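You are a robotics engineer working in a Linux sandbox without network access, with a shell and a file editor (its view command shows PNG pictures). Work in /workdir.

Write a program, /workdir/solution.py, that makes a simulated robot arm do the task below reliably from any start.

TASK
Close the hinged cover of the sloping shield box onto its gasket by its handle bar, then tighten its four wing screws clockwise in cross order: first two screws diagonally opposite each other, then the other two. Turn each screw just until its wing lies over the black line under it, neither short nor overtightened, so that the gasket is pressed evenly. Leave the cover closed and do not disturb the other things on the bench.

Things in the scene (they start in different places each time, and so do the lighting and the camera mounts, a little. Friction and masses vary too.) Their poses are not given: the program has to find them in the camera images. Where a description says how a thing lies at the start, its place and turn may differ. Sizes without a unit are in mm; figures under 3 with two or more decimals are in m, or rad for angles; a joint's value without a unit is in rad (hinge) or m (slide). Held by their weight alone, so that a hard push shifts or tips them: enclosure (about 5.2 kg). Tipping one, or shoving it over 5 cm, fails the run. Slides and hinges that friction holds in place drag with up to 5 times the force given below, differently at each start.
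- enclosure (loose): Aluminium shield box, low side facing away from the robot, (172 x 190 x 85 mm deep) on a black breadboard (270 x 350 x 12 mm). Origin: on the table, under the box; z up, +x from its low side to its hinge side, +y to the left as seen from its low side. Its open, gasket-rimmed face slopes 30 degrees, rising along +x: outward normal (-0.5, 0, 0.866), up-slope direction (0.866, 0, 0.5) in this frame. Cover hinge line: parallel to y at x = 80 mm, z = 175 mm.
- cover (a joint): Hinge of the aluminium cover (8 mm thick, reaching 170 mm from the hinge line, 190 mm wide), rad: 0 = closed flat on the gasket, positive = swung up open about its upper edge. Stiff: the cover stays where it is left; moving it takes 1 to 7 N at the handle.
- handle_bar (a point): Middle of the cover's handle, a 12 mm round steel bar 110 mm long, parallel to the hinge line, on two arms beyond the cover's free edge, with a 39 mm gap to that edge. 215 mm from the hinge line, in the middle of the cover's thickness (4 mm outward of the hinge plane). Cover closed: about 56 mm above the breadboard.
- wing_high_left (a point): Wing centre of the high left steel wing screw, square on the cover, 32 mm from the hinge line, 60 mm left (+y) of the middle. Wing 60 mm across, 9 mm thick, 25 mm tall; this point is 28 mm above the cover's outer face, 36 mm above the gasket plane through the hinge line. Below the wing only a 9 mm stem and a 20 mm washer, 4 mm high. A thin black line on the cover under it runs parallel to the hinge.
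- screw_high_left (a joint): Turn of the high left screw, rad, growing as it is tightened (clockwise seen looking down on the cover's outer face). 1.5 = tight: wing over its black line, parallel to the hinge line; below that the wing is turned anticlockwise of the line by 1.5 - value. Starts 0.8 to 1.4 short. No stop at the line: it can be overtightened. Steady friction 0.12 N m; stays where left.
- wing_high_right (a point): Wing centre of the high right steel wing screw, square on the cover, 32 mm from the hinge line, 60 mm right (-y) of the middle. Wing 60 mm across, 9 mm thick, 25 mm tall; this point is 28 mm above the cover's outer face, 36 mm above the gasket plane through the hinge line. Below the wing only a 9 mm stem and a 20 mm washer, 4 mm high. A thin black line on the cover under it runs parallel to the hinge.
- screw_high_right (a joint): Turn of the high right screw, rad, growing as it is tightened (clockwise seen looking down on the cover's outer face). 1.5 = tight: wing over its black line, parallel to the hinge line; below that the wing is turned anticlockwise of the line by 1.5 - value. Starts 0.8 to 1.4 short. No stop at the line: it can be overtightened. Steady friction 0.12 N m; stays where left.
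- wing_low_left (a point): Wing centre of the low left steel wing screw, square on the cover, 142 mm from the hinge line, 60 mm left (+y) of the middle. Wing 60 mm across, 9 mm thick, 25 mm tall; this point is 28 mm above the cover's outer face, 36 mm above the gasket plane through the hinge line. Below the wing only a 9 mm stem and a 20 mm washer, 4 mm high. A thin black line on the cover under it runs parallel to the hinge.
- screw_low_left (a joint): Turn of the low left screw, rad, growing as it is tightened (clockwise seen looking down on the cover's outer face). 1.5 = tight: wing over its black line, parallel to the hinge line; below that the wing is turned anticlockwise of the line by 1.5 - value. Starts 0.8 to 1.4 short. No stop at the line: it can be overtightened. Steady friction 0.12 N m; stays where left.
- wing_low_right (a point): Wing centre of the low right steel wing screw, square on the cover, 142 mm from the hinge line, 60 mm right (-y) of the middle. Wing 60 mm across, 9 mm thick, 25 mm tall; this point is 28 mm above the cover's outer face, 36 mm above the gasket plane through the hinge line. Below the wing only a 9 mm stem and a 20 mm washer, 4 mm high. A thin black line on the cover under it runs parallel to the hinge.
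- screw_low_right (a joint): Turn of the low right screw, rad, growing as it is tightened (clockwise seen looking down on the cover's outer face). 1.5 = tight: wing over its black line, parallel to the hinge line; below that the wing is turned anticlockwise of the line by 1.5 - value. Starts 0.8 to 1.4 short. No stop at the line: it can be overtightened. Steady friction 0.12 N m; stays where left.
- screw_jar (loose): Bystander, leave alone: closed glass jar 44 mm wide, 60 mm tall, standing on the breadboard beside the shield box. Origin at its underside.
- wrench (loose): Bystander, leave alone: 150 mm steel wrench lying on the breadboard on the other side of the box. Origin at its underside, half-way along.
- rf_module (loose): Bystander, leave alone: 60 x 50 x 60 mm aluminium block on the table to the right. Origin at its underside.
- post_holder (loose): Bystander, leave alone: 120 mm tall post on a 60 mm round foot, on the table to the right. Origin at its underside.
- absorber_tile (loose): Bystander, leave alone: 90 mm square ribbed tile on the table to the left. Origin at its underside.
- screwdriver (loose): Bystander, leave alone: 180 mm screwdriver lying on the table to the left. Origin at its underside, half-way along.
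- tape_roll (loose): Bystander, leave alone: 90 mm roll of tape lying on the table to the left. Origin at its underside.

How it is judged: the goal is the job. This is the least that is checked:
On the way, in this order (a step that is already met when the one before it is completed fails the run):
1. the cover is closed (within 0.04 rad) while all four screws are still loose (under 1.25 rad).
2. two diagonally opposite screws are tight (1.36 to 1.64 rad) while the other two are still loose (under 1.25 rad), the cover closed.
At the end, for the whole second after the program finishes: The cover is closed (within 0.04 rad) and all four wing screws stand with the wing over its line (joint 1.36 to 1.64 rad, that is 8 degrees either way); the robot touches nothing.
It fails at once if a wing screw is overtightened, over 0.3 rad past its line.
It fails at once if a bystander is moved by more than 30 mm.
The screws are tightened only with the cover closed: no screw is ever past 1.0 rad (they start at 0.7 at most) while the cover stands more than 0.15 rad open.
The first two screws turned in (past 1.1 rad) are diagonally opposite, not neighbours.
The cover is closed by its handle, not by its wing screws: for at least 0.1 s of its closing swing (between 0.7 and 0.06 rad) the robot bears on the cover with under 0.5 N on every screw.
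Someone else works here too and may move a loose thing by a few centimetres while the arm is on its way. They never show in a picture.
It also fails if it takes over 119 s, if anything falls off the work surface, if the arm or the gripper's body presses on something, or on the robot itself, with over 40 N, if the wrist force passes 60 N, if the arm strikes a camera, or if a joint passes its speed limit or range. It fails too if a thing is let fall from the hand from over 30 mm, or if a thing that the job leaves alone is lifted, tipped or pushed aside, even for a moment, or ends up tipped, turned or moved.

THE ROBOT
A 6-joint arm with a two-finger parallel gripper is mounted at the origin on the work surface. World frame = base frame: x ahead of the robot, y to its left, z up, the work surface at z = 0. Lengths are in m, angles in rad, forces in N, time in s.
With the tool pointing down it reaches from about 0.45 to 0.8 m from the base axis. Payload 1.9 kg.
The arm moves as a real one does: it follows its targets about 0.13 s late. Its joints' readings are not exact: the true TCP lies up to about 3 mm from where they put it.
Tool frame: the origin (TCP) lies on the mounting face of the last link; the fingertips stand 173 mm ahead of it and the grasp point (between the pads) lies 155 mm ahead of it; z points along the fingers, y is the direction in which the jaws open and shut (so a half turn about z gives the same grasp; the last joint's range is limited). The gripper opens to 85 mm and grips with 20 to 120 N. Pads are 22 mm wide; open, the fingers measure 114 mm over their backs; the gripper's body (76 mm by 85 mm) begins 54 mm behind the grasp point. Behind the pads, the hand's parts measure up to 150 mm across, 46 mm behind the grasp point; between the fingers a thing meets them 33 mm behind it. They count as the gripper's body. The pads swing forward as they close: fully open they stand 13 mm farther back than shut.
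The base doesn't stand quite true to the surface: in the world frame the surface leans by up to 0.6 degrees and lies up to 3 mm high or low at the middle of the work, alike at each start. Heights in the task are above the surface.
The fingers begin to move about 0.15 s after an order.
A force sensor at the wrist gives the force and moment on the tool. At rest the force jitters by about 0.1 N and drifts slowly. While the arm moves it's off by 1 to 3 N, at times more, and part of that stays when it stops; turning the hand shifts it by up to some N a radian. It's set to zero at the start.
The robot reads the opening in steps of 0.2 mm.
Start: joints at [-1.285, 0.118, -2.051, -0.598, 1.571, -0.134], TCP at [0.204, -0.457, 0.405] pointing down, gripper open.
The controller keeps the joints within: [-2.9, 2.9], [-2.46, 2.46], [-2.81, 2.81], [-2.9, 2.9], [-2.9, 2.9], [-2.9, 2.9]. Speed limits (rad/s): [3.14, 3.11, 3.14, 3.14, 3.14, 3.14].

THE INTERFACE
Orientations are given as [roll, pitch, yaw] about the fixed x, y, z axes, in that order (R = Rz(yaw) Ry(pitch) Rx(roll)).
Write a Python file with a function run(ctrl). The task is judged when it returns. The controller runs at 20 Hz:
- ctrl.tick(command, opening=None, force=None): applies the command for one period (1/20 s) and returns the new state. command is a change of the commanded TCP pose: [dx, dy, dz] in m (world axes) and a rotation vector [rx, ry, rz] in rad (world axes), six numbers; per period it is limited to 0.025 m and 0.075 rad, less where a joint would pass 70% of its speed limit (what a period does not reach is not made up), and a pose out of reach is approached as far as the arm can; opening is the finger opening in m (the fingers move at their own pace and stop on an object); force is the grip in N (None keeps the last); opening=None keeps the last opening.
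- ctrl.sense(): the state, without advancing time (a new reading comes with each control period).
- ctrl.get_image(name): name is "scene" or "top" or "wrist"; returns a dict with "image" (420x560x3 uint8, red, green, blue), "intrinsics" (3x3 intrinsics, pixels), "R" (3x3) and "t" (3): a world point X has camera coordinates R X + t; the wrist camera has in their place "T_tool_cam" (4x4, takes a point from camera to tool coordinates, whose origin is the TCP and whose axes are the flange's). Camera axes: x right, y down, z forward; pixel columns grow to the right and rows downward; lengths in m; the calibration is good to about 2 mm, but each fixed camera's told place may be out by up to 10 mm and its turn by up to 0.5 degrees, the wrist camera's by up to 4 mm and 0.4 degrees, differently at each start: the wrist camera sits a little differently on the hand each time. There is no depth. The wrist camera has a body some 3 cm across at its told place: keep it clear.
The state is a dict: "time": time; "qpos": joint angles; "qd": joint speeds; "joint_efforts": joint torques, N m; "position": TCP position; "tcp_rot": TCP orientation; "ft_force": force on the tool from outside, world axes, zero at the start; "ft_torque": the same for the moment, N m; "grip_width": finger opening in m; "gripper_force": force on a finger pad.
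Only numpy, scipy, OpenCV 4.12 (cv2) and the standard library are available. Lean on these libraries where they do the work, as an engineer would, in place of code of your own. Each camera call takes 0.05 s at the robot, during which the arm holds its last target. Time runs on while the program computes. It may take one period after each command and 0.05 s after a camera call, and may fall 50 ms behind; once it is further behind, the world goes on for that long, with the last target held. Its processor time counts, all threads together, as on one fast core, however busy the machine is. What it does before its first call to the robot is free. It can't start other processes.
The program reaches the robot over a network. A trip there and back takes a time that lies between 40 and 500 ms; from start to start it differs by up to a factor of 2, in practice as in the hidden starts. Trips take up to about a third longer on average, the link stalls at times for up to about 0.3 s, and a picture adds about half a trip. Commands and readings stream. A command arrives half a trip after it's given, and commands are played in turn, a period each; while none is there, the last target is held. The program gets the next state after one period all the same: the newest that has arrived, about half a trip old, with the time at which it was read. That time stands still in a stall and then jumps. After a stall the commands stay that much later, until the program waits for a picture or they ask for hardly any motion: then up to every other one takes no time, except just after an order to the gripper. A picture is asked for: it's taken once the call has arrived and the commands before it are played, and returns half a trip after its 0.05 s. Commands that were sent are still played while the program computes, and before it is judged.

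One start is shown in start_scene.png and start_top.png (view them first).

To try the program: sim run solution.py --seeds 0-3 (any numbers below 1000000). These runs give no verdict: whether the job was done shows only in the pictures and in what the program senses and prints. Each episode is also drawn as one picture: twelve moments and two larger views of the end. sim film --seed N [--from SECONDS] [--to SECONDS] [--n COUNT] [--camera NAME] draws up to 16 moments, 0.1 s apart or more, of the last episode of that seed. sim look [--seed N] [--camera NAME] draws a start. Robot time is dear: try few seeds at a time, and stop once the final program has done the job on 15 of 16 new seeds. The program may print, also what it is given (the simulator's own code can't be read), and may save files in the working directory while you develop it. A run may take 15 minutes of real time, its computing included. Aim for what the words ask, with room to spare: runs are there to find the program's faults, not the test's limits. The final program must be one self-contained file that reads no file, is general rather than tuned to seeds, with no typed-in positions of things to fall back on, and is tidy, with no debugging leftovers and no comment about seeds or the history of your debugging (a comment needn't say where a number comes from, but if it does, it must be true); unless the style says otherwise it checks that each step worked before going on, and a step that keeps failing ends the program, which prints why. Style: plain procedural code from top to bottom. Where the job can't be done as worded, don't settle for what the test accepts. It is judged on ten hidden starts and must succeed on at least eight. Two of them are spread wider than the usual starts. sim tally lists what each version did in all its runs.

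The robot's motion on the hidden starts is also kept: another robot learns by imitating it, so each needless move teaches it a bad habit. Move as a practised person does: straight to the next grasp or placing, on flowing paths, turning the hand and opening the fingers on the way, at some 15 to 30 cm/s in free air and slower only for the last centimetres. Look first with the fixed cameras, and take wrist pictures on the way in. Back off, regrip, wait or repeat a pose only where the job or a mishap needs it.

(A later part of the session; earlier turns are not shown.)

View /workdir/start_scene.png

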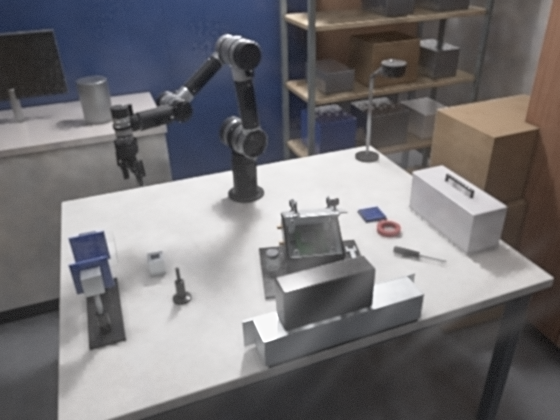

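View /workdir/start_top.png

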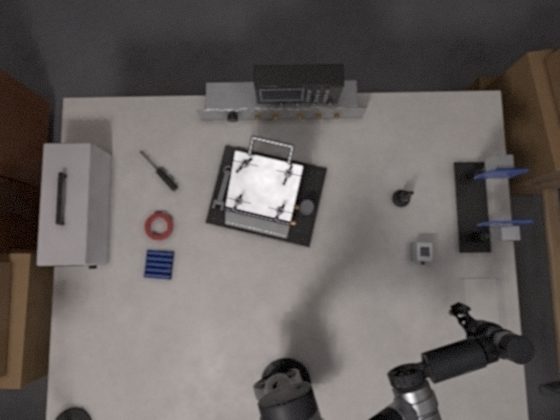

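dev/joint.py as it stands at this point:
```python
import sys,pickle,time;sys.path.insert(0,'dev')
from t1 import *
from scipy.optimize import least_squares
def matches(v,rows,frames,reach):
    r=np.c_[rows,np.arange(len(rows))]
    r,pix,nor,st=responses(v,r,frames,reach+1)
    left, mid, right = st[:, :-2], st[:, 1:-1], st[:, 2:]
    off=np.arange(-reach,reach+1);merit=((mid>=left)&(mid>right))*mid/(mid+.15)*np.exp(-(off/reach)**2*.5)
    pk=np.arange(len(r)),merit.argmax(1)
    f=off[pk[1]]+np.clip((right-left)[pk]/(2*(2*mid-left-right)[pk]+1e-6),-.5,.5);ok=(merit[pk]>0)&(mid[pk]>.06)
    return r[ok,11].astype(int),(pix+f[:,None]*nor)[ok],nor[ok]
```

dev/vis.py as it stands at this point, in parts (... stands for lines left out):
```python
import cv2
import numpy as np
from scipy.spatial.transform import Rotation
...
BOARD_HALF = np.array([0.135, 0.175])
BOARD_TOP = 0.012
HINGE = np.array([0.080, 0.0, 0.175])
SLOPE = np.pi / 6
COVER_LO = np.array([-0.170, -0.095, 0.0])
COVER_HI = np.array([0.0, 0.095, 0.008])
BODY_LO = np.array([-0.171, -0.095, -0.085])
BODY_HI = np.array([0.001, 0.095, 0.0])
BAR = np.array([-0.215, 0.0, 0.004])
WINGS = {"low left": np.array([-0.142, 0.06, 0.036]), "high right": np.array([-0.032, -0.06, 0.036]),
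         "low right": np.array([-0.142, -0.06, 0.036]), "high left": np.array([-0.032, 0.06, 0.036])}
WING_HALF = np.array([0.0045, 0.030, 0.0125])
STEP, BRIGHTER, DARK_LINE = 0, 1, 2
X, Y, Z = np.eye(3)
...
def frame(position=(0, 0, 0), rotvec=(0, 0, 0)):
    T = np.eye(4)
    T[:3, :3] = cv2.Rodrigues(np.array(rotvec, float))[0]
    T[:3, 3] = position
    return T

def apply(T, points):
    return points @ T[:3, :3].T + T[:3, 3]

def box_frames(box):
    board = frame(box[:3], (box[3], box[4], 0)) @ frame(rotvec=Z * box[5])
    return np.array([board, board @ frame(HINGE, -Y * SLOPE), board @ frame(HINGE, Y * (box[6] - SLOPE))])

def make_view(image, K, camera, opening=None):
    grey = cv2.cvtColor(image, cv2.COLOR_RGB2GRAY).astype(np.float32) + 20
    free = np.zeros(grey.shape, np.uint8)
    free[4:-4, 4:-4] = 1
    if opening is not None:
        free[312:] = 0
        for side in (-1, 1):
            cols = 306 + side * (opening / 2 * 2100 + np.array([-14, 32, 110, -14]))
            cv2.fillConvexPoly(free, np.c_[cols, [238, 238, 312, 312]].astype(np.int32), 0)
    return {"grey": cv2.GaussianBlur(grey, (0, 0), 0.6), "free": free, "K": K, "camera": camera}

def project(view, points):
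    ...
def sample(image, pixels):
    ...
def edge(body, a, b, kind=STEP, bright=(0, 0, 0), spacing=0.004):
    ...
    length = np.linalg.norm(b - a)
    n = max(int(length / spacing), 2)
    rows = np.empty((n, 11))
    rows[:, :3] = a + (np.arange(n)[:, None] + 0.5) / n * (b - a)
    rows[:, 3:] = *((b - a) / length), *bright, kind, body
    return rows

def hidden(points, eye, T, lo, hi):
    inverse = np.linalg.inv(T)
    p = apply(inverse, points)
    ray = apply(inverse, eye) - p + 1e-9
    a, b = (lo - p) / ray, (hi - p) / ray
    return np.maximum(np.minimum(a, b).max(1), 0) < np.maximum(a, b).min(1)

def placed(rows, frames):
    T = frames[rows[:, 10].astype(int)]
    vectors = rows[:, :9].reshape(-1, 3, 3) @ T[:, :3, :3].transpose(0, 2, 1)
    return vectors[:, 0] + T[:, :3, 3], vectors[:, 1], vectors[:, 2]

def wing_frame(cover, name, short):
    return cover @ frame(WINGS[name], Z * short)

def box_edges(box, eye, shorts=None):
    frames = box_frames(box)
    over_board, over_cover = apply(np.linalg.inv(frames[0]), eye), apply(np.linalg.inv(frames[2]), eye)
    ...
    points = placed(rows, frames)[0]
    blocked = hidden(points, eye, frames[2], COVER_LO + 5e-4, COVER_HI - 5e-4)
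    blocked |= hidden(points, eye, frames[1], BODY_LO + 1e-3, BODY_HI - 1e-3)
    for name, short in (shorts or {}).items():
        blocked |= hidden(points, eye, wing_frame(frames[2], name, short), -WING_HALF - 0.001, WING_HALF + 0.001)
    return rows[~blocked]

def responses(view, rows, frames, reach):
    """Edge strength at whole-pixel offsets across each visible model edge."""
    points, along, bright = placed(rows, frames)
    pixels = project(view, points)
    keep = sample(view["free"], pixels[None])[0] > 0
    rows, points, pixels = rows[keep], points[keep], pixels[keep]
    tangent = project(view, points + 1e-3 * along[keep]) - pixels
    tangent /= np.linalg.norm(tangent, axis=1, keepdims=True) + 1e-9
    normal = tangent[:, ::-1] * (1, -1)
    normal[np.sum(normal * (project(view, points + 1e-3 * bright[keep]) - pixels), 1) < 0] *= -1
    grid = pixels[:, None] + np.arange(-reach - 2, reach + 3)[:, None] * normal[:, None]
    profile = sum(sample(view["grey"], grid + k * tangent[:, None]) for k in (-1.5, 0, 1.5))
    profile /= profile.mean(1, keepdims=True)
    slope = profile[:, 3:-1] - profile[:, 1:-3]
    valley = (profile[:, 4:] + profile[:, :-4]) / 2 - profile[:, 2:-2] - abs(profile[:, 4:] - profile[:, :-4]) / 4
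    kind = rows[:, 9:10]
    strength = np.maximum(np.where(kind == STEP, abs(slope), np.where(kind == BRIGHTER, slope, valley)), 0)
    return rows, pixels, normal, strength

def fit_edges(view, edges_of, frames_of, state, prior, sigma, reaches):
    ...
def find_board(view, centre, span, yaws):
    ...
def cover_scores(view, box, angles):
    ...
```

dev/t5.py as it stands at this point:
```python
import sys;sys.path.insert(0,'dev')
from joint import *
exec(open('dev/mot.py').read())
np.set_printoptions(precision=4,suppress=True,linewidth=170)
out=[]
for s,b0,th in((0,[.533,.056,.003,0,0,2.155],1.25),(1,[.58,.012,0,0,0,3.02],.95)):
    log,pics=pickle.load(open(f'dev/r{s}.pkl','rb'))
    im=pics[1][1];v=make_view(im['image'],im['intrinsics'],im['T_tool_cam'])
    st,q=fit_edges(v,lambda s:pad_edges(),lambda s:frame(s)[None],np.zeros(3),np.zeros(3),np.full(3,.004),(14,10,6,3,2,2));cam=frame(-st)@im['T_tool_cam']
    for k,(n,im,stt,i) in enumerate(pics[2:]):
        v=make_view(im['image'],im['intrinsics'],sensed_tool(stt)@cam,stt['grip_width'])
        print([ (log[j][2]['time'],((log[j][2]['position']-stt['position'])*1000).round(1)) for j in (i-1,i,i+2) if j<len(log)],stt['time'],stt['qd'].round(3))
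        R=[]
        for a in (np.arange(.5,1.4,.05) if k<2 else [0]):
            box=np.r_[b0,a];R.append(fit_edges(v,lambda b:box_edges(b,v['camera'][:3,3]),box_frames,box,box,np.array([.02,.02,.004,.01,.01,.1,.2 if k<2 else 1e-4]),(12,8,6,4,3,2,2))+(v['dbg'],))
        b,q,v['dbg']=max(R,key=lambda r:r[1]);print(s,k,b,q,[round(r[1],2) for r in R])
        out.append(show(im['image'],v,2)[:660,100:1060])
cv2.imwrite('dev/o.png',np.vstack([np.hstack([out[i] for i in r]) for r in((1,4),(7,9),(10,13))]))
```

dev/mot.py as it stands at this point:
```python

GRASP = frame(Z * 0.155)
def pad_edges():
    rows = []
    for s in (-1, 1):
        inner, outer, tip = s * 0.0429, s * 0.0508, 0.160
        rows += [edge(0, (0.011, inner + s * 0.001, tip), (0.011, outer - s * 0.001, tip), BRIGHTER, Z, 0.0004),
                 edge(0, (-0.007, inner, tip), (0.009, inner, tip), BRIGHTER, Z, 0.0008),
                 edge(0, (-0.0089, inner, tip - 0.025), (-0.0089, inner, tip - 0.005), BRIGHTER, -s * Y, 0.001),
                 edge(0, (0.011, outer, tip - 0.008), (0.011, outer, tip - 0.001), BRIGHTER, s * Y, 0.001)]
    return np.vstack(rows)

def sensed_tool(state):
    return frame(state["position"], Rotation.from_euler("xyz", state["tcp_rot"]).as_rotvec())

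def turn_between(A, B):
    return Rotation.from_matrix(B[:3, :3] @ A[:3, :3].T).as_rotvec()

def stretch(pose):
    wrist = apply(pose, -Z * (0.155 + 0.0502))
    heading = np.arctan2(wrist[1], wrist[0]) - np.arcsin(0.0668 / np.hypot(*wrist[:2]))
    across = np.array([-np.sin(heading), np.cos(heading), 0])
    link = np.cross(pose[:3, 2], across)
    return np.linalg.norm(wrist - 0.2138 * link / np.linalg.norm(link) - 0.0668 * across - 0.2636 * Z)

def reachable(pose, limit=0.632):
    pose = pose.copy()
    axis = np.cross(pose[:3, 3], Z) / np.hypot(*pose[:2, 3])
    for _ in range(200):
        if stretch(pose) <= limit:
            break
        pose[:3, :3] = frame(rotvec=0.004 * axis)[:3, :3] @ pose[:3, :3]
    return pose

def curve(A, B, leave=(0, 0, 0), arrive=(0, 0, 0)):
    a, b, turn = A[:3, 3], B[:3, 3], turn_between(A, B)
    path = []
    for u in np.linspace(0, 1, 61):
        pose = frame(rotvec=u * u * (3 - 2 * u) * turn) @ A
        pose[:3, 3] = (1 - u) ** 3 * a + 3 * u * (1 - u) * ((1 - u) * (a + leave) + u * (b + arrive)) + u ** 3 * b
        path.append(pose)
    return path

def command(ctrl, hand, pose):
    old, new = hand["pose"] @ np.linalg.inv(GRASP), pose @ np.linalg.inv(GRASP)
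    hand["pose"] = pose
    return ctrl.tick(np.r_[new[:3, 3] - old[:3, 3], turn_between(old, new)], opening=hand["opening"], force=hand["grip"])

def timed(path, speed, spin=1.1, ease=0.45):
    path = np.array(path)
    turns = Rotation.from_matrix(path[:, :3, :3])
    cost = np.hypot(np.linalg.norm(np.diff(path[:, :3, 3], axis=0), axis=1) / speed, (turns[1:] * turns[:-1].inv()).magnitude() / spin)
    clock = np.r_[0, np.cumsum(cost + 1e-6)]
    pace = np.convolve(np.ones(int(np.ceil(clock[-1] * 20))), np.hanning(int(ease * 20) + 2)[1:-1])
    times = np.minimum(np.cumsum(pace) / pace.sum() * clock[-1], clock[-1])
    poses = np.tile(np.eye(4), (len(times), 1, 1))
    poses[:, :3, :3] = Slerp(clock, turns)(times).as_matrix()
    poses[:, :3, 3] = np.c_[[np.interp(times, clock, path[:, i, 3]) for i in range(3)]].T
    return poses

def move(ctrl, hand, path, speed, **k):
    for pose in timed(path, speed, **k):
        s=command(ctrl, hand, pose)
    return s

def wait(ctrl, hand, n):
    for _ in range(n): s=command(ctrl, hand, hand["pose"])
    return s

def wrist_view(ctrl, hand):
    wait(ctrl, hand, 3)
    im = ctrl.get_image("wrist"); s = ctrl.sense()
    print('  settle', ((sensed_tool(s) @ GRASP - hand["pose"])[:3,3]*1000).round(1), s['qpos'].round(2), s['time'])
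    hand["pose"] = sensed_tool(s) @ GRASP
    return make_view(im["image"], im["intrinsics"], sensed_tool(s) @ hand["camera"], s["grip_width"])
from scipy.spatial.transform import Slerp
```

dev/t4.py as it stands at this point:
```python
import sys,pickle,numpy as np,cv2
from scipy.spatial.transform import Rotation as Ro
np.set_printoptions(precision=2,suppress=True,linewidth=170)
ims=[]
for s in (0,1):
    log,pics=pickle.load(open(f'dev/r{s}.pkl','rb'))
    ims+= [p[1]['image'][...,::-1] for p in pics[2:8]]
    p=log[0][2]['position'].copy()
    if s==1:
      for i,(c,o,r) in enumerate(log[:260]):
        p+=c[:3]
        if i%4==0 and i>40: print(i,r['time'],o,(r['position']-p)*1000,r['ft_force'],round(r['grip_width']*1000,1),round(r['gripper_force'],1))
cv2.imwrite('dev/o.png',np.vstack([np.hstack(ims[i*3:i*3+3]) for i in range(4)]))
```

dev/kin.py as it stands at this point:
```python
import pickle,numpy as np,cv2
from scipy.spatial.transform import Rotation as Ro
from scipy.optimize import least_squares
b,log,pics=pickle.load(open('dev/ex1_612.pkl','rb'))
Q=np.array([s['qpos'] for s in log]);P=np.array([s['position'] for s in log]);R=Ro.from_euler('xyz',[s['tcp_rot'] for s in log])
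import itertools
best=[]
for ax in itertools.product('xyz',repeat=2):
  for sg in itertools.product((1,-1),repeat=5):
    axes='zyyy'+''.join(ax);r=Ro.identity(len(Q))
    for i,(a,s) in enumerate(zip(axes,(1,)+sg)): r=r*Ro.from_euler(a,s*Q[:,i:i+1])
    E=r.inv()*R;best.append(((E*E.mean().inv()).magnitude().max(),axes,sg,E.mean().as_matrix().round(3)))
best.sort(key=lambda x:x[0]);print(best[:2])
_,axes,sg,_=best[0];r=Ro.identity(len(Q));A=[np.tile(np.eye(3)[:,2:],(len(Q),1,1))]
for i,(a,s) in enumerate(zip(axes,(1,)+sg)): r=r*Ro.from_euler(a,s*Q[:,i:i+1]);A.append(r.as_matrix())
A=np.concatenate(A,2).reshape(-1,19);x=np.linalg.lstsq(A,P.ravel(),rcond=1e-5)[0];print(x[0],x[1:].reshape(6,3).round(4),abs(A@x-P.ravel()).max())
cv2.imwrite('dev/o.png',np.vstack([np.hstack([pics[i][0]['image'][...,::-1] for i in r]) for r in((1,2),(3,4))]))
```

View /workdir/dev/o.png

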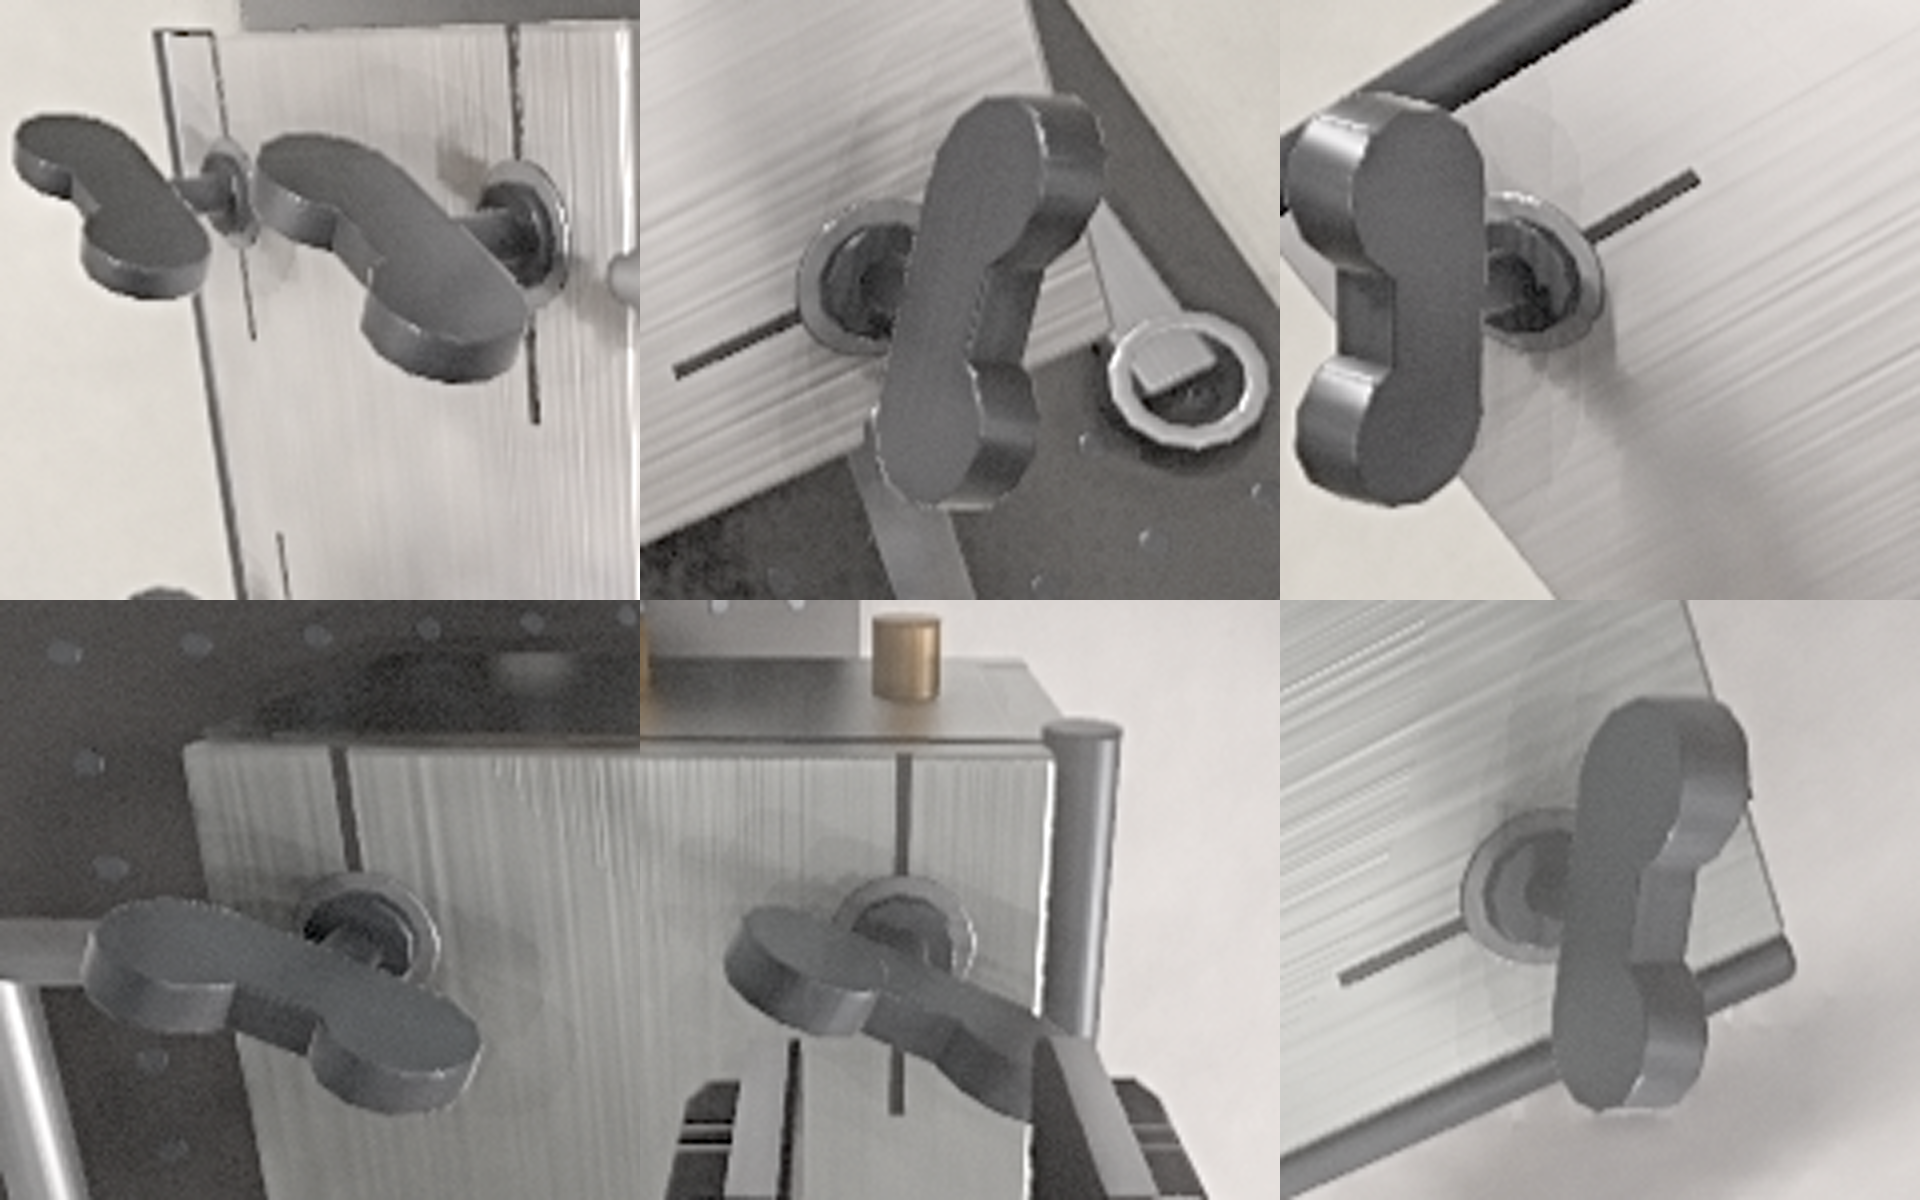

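```bash
cd /workdir; python3 - <<'E'
s=open('dev/vis.py').read()
a=s.index('def box_frames');b=s.index('def make_view')
s=s[:a]+'''def box_frames(box):
    board = frame(box[:3], (box[3], box[4], 0)) @ frame(rotvec=Z * box[5])
    cover = board @ frame(HINGE, Y * (box[6] - SLOPE))
    return np.array([board, board @ frame(HINGE, -Y * SLOPE), cover] + [cover @ frame(w, Z * short) for w, short in zip(WINGS, box[7:])])

'''+s[b:]
a=s.index('WINGS = ');b=s.index('WING_HALF')
s=s[:a]+'WINGS = np.array([[-0.142, 0.06, 0.036], [-0.032, -0.06, 0.036], [-0.142, -0.06, 0.036], [-0.032, 0.06, 0.036]])\n'+s[b:]
a=s.index('def edge(');b=s.index('def hidden')
s=s[:a]+'''def edge(body, a, b, count, kind=STEP, bright=(0, 0, 0)):
    a, b = np.array(a, float), np.array(b, float)
    rows = np.empty((count, 11))
    rows[:, :3] = a + (np.arange(count)[:, None] + 0.5) / count * (b - a)
    rows[:, 3:] = *((b - a) / np.linalg.norm(b - a)), *bright, kind, body
    return rows

def arc(body, centre, radius, u, v, angles, kind=STEP):
    c, s = np.cos(angles)[:, None], np.sin(angles)[:, None]
    return np.c_[centre + radius * (c * u + s * v), c * v - s * u, c * u + s * v, np.tile((kind, body), (len(angles), 1))]

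def rod(body, a, b, radius, eye, count):
    side = np.cross(np.subtract(b, a), eye - a)
    side *= radius / np.linalg.norm(side)
    return np.vstack([edge(body, a + side, b + side, count), edge(body, a - side, b - side, count)])

'''+s[b:]
a=s.index('def wing_frame');b=s.index('def responses')
s=s[:a]+'''D=dict(bx0=-.135,bx1=.135,by=.175,bz=.012,gx=-.158,gy=.087,cx0=-.170,cx1=-.004,cy=.095,cz=.008,arm=.055,armr=.006,barr=.006,hx=0.001,hz=0.,hr=.006,ring=.013,ringz=.009,wash=.010,ly=.018,lr=.012,lz=0.,hub=.005,bot=-.012,wt=.0045,linez=.008)
def wing_edges(body, eye):
    rows=[];ok=[]
    for face in (-1,1):
        x=face*D['wt']
        r=np.vstack([arc(body,(x,s*D['ly'],D['lz']),D['lr'],s*Y,Z,np.linspace(-1.4,2.3,13)) for s in(-1,1)]+
            [edge(body,(x,-.006,D['hub']),(x,.006,D['hub']),5,STEP,Z),edge(body,(x,-.018,D['bot']),(x,.018,D['bot']),12,STEP,-Z)])
        rows.append(r);ok.append((face*(eye[0]-x)>0)|(np.sum(r[:,6:9]*(eye-r[:,:3]),1)>0))
    return np.vstack(rows),np.concatenate(ok)

def box_edges(box, eye, raw=False):
    frames = box_frames(box)
    eyes = [apply(np.linalg.inv(T), eye) for T in frames]
    rows = []
    for s in (-1, 1):
        x=D['bx0'] if s<0 else D['bx1'];z=D['bz']*(s*eyes[0][0]<.135)
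        rows.append(edge(0,(x,-.175,z),(x,.175,z),50,BRIGHTER,s*X))
        z=D['bz']*(s*eyes[0][1]<.175)
        rows.append(edge(0,(-.135,s*D['by'],z),(.135,s*D['by'],z),40,BRIGHTER,s*Y))
        rows.append(edge(1, (-.158, s * D['gy'], 0), (-.01, s * D['gy'], 0), 25, BRIGHTER, -s * Y))
        rows.append(edge(2, (-.168, s * D['cy'], D['cz']), (-.006, s * D['cy'], D['cz']),40))
        rows.append(rod(2,BAR+(.008,s*D['arm'],0),BAR+(.042,s*D['arm'],0),D['armr'],eyes[2],10))
        for wing in WINGS:
            foot = np.array([wing[0], wing[1], D['linez']])
            rows.append(edge(2, foot + s * 0.015 * Y, foot + s * 0.034 * Y, 10,DARK_LINE))
    for wing in WINGS:
        rows.append(arc(2,(wing[0],wing[1],D['ringz']),D['ring'],X,Y,np.arange(20)*np.pi/10))
    rows.append(rod(2,BAR-.048*Y,BAR+.048*Y,D['barr'],eyes[2],30))
    rows.append(edge(1, (D['gx'], -.085, 0), (D['gx'], .085, 0), 30,BRIGHTER, X))
    rows.append(edge(2,(D['cx0'],-.093,D['cz']),(D['cx0'],.093,D['cz']),40))
    rows.append(edge(2,(D['cx1'],-.093,D['cz']),(D['cx1'],.093,D['cz']),40,BRIGHTER,-X))
    rows.append(rod(1,np.array([D['hx'],-.09,D['hz']]),np.array([D['hx'],.09,D['hz']]),D['hr'],eyes[1],30)[:30])
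    ok=[np.ones(sum(map(len,rows)),bool)]
    for i in range(3,len(frames)):
        r,o=wing_edges(i,eyes[i]);rows.append(r);ok.append(o)
    rows = np.vstack(rows)
    if raw: return rows
    points = placed(rows, frames)[0]
    blocked = ~np.concatenate(ok)|hidden(points, eye, frames[2], COVER_LO + 1e-3, COVER_HI - (.005,1e-3,1e-3))
    blocked |= hidden(points, eye, frames[1], BODY_LO + 1e-3, BODY_HI - 1e-3)
    for i in range(3,len(frames)):
        blocked |= hidden(points, eye, frames[i], -WING_HALF, WING_HALF)&(rows[:,10]!=i)
    return rows[~blocked] if raw is False else ~blocked

def wing_scores(view, box, i, angles):
    cover=box_frames(box)[2];eye=view['camera'][:3,3]
    frames=np.array([cover@frame(WINGS[i],Z*a) for a in angles])
    rows=[]
    for k,T in enumerate(frames):
        r,o=wing_edges(k,apply(np.linalg.inv(T),eye));rows.append(r[o])
    rows,_,_,s=responses(view,np.vstack(rows),frames,1);s=s.max(1);k=rows[:,10].astype(int)
    n=np.bincount(k,minlength=len(angles))
    return np.bincount(k,s/(s+.15),len(angles))/(n+10),n

'''+s[b:]
s=s.replace("np.arange(-reach - 2, reach + 3)","np.arange(-reach - 3, reach + 4)")
a=s.index('    slope = profile');b=s.index('    kind = rows[:, 9:10]')
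s=s[:a]+'''    slope = profile[:, 4:-2] - profile[:, 2:-4]
    sides = np.minimum(profile[:, 6:], profile[:, :-6])
    valley = sides - (profile[:, 2:-4] + 2 * profile[:, 3:-3] + profile[:, 4:-2]) / 4
'''+s[b:]
s=s.replace("    rows, points, pixels = rows[keep]","    if not keep.any(): keep[0]=True\n    rows, points, pixels = rows[keep]")
open('dev/vis.py','w').write(s)
s=open('dev/mot.py').read()
s=s.replace("BRIGHTER, Z, 0.0004","14, BRIGHTER, Z").replace("BRIGHTER, Z, 0.0008","20, BRIGHTER, Z").replace("BRIGHTER, -s * Y, 0.001","20, BRIGHTER, -s * Y").replace("BRIGHTER, s * Y, 0.001","8, BRIGHTER, s * Y")
open('dev/mot.py','w').write(s)
E
cat > dev/t6.py <<'E'
import sys;sys.path.insert(0,'dev')
from joint import *
import vis
exec(open('dev/mot.py').read())
np.set_printoptions(precision=4,suppress=True,linewidth=190)
data=[]
for s in(0,1):
    log,pics=pickle.load(open(f'dev/r{s}.pkl','rb'))
    im=pics[1][1];v=make_view(im['image'],im['intrinsics'],im['T_tool_cam'])
    st,q=fit_edges(v,lambda s:pad_edges(),lambda s:frame(s)[None],np.zeros(3),np.zeros(3),np.full(3,.004),(14,10,6,3,2,2));cam=frame(-st)@im['T_tool_cam']
    for k,(n,im,stt,i) in enumerate(pics[2:]):
        if (s,k)==(1,1): continue
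        b0=[.532,.058,.003,0,0,2.155,1.25*(k<2)] if s==0 else [.581,.011,0,0,0,3.02,0] if k else [.616,.026,0,0,0,3.05,.97]
        data.append([im['image'],make_view(im['image'],im['intrinsics'],sensed_tool(stt)@cam,stt['grip_width']),np.array(b0)])
b,log,pics=pickle.load(open('dev/ex1_612.pkl','rb'))
for im,stt in pics[1:]: data.append([im['image'],make_view(im['image'],im['intrinsics'],sensed_tool(stt)@frame((-.0022,-.0008,-.0016))@im['T_tool_cam'],.085),np.array([.61,.127,.003,0,0,2.65,1.])])
def fit(v,box,reaches):
    sig=np.r_[.02,.02,.005,.01,.01,.1,.2 if box[6]>.2 else .01,[.2]*(len(box)-7)]
    pr=box.copy();pr[2:5]=0
    if box[6]<.2: pr[6]=0
    return fit_edges(v,lambda b:box_edges(b,v['camera'][:3,3]),box_frames,box,pr,sig,reaches)
A=np.arange(.6,1.6,.03)
for d in data:
    b,q=fit(d[1],d[2],(20,14,10,8,6,4,3,2));S=[wing_scores(d[1],b,i,A)[0] for i in range(4)]
    b,q2=fit(d[1],np.r_[b,[A[s.argmax()] for s in S]],(4,3,2));d[2]=b;print(b,round(q,2),round(q2,2),np.max(S,1).round(2))
keys=list(D);x0=np.array([D[k] for k in keys]);x=np.r_[x0,0,0,0,0]
def proj(v,P,c):
    p=apply(np.linalg.inv(v['camera']),P);p=p[:,:2]/p[:,2:];p=p*(1+c[1]*(p**2).sum(1,keepdims=True));return p*v['K'][0,0]*(1+c[0])+v['K'][:2,2]+c[2:]*100
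N=len(x)
for it,reach in enumerate((5,4,3,3,2)):
    H=np.zeros((N+11*len(data),)*2);g=np.zeros(len(H));allr=[]
    for j,(img,v,b) in enumerate(data):
        eye=v['camera'][:3,3];vi=np.flatnonzero(box_edges(b,eye,None));i,p,n=matches(v,box_edges(b,eye,True)[vi],box_frames(b),reach);i=vi[i]
        def f(y):
            D.update(zip(keys,y));bb=y[N:];return np.sum((proj(v,placed(box_edges(bb,eye,True)[i],box_frames(bb))[0],y[N-4:N])-p)*n,1)
        y=np.r_[x,b];J=np.array([f(y+1e-6*e) for e in np.eye(len(y))]);r=f(y);J=((J-r)/1e-6).T
        w=1/(1+(r/(reach/2.5))**2)**2;ix=np.r_[:N,N+11*j:N+11*j+11];H[np.ix_(ix,ix)]+=J.T*w@J;g[ix]+=J.T*w@r;allr+=list(r)
        k=N+11*j+np.arange(11);H[k,k]+=np.r_[[1e2]*6,1e2 if b[6]>.2 else 1e8,[1e2]*4];g[k[6]]+=(b[6]<.2)*b[6]*1e8
    sg=np.r_[np.full(len(keys),.002),.01,.02,.01,.01];H[np.arange(N),np.arange(N)]+=sg**-2;g[:N]+=(x-np.r_[x0,0,0,0,0])/sg**2
    dx=-np.linalg.solve(H,g);x=x+dx[:N];D.update(zip(keys,x))
    for j,d in enumerate(data): d[2]=d[2]+dx[N+11*j:N+11*j+11]
    print(np.median(np.abs(allr)),x[-4:])
print({k:round(float(D[k])*1000,1) for k in keys})
out=[]
for d in data:
    print(d[2]);b,q=fit(d[1],d[2],(3,2,2));print(b,round(q,2));out.append(show(d[0],d[1],2)[:660,100:1060])
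cv2.imwrite('dev/o.png',np.vstack([np.hstack([out[i] for i in r]) for r in((1,4),(7,8),(9,12))]))
E
python3 dev/t6.py
```

View /workdir/dev/o.png

```text
[ 0.5341  0.0599  0.0054 -0.0156 -0.0014  2.1549  1.2446  0.999   1.0736  1.1049  0.892 ] 0.69 0.79 [0.55 0.63 0.59 0.65]
[ 0.5348  0.0587  0.0067 -0.0156 -0.0034  2.1547  1.2483  1.0054  1.0702  1.1061  0.8836] 0.8 0.84 [0.33 0.64 0.57 0.64]
[ 0.532   0.0583  0.0051 -0.0194 -0.006   2.158   0.0028  0.9614  1.0433  1.077   0.8552] 0.58 0.72 [0.52 0.42 0.51 0.56]
[ 0.5277  0.0607  0.0026 -0.0035  0.0073  2.1546 -0.0002  0.6     1.0332  0.6     0.899 ] 0.73 0.79 [0.04 0.62 0.05 0.43]
[ 0.5291  0.0605  0.0048 -0.0117  0.0081  2.156   0.0107  0.986   1.0399  1.0771  0.8313] 0.56 0.72 [0.46 0.56 0.63 0.47]
[ 0.5289  0.0593  0.0028 -0.0048  0.0002  2.1543  0.0048  0.6     1.0279  1.0007  0.8551] 0.52 0.63 [0.06 0.53 0.48 0.55]
[ 0.533   0.0597  0.0042 -0.0031  0.0001  2.1452  0.0051  0.9505  1.0346  1.0755  0.8648] 0.61 0.74 [0.52 0.5  0.45 0.56]
[ 0.6142  0.0178  0.0048  0.0024 -0.0214  3.0503  1.0168  1.1612  0.9183  1.0897  1.1655] 0.7 0.77 [0.45 0.46 0.31 0.47]
[ 0.5832  0.0116  0.001  -0.0041 -0.0114  3.0212  0.0045  1.1621  0.6     1.0583  0.6   ] 0.76 0.78 [0.59 0.01 0.43 0.05]
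[ 0.5789  0.0124  0.0007 -0.0012  0.0064  3.0198 -0.0001  1.1813  0.9006  1.0722  1.177 ] 0.55 0.65 [0.35 0.5  0.47 0.41]
[ 0.5791  0.0105  0.0016 -0.0035  0.0045  3.0174  0.0058  1.1553  0.6     1.0768  1.0839] 0.6 0.68 [0.53 0.07 0.55 0.4 ]
[ 0.5815  0.0108  0.0012 -0.0025 -0.0004  3.0206  0.0012  1.1525  0.9066  1.0761  1.1457] 0.63 0.77 [0.51 0.49 0.55 0.48]
[ 0.5841  0.0086  0.0042 -0.0035 -0.0181  3.0183 -0.018   1.1546  0.6     0.6     1.1338] 0.7 0.76 [0.5  0.   0.03 0.35]
[ 0.6131  0.1302  0.0047 -0.0068 -0.017   2.6522  0.9852  1.1075  0.9342  1.0714  1.2225] 0.67 0.75 [0.56 0.61 0.59 0.62]
[ 0.6126  0.1288  0.0035 -0.0085 -0.0125  2.6509  0.9942  1.1058  0.947   1.0832  1.2276] 0.68 0.78 [0.54 0.44 0.56 0.62]
[ 0.6124  0.1271  0.0036 -0.0054 -0.0056  2.6528  1.0088  1.1115  0.9459  0.8244  1.2273] 0.69 0.71 [0.51 0.55 0.2  0.58]
[ 0.613   0.1269  0.0044 -0.004  -0.0067  2.6499  1.0109  1.134   0.9177  0.6     1.2253] 0.66 0.7 [0.51 0.44 0.06 0.58]
0.45233619059264474 [-0.0029 -0.0041 -0.0014 -0.0083]
0.35420700351941137 [-0.0023 -0.0062 -0.0035 -0.0098]
0.325473237516268 [-0.0017 -0.0063 -0.0038 -0.0093]
0.30931845549426396 [-0.0015 -0.0067 -0.0048 -0.0079]
0.27128189642393036 [-0.0016 -0.0069 -0.0056 -0.0057]
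{'bx0': -137.0, 'bx1': 132.4, 'by': 174.0, 'bz': 11.5, 'gx': -160.0, 'gy': 86.0, 'cx0': -169.3, 'cx1': -4.0, 'cy': 94.9, 'cz': 6.5, 'arm': 55.0, 'armr': 6.0, 'barr': 6.1, 'hx': 3.2, 'hz': -0.9, 'hr': 3.1, 'ring': 13.1, 'ringz': 8.0, 'wash': 10.0, 'ly': 17.5, 'lr': 11.8, 'lz': -1.0, 'hub': 4.1, 'bot': -13.2, 'wt': 4.3, 'linez': 7.5}
[ 0.5341  0.061   0.0078 -0.0112 -0.0019  2.1565  1.2435  0.9566  1.0516  1.0869  0.8603]
[ 0.5338  0.062   0.0062 -0.0088 -0.0009  2.1556  1.2462  0.9649  1.0535  1.0868  0.8653] 0.84
[ 0.5349  0.0599  0.0082 -0.0118 -0.0048  2.1571  1.2448  0.9794  1.0449  1.0811  0.8561]
[ 0.5345  0.0608  0.0071 -0.0087 -0.0029  2.1565  1.2488  0.972   1.0465  1.0821  0.8554] 0.9
[ 0.5324  0.0575  0.0073 -0.0199 -0.0014  2.1583  0.      0.969   1.0244  1.0795  0.8532]
[ 0.5307  0.0592  0.0058 -0.0122  0.0051  2.1588  0.009   0.968   1.0277  1.0776  0.8518] 0.86
[ 0.53    0.0587  0.0071 -0.0154  0.0014  2.1548  0.      0.6     1.035   0.6     0.8615]
[ 0.5289  0.0598  0.005  -0.0063  0.0036  2.1549 -0.0005  0.6     1.0306  0.6     0.8987] 0.81
[ 0.531   0.0586  0.0079 -0.0169  0.0042  2.1557  0.      0.9852  1.0376  1.0757  0.8454]
[ 0.5299  0.06    0.0065 -0.0121  0.0064  2.156   0.0083  0.9794  1.0353  1.0728  0.8471] 0.84
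[ 0.5296  0.0569  0.0071 -0.0209  0.0029  2.1606  0.      0.6     1.0345  1.0335  0.8486]
[ 0.5282  0.0589  0.0049 -0.0103  0.0073  2.1594  0.0066  0.6     1.0362  1.03    0.8519] 0.7
[ 0.5342  0.0573  0.0066 -0.013  -0.0025  2.1491  0.      0.9643  1.0341  1.07    0.857 ]
[ 0.5328  0.0593  0.0054 -0.0043  0.0032  2.1487  0.0054  0.9578  1.0363  1.0713  0.854 ] 0.83
[ 0.6115  0.0172  0.006  -0.0009 -0.0139  3.0491  1.0171  1.1515  0.9102  1.1174  1.1532]
[ 0.6123  0.017   0.0044 -0.0003 -0.0135  3.0493  1.0218  1.1523  0.9086  1.0982  1.1528] 0.78
[ 0.5818  0.0113  0.0047 -0.002   0.0102  3.0202  0.      1.1585  0.6     1.0538  0.6   ]
[ 0.5815  0.0116  0.0031 -0.0028  0.0075  3.021   0.0027  1.1572  0.6     1.0624  0.6   ] 0.78
[ 0.5803  0.0121  0.0034  0.0001  0.0036  3.0187 -0.      1.1559  0.9126  1.0692  1.1474]
[ 0.5801  0.0124  0.0025 -0.0003  0.0032  3.0177 -0.0004  1.1583  0.9083  1.0684  1.1482] 0.8
[ 0.5795  0.01    0.0045 -0.0022  0.0107  3.0204 -0.      1.1501  0.6     1.0746  1.1429]
[ 0.5795  0.0105  0.0032 -0.0018  0.007   3.0191  0.0015  1.1558  0.6     1.0717  1.1453] 0.79
[ 0.5824  0.0099  0.0039 -0.005   0.0021  3.0204 -0.      1.1533  0.8973  1.0584  1.15  ]
[ 0.582   0.0104  0.003  -0.0031  0.0033  3.0214 -0.0037  1.1517  0.9003  1.0658  1.1485] 0.84
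[ 0.582   0.0077  0.003  -0.0156 -0.0066  3.0161 -0.      1.1494  0.6     0.6     1.1414]
[ 0.5824  0.0079  0.0047 -0.0079 -0.0049  3.0183 -0.0114  1.1482  0.6     0.6     1.1524] 0.82
[ 0.6105  0.1308  0.0062 -0.0074 -0.0093  2.6507  0.9845  1.0955  0.9299  1.0768  1.2152]
[ 0.6111  0.1303  0.0047 -0.0068 -0.0093  2.6509  0.988   1.0961  0.9287  1.0851  1.2157] 0.79
[ 0.6104  0.1292  0.0058 -0.0105 -0.0077  2.6503  0.9879  1.0955  0.9387  1.0838  1.2163]
[ 0.6105  0.1288  0.004  -0.0096 -0.0063  2.65    0.9935  1.0971  0.9394  1.0938  1.217 ] 0.84
[ 0.6105  0.1273  0.0061 -0.0104 -0.0045  2.6505  0.9931  1.1014  0.9374  0.8254  1.2236]
[ 0.6104  0.1271  0.0046 -0.009  -0.0027  2.6507  0.9984  1.1072  0.9367  0.8285  1.2253] 0.82
[ 0.6109  0.127   0.0063 -0.0103 -0.0044  2.6497  0.9951  1.0995  0.9206  0.6     1.2206]
[ 0.6107  0.127   0.005  -0.0099 -0.0027  2.6501  0.9991  1.0964  0.9201  0.6     1.2185] 0.8
```

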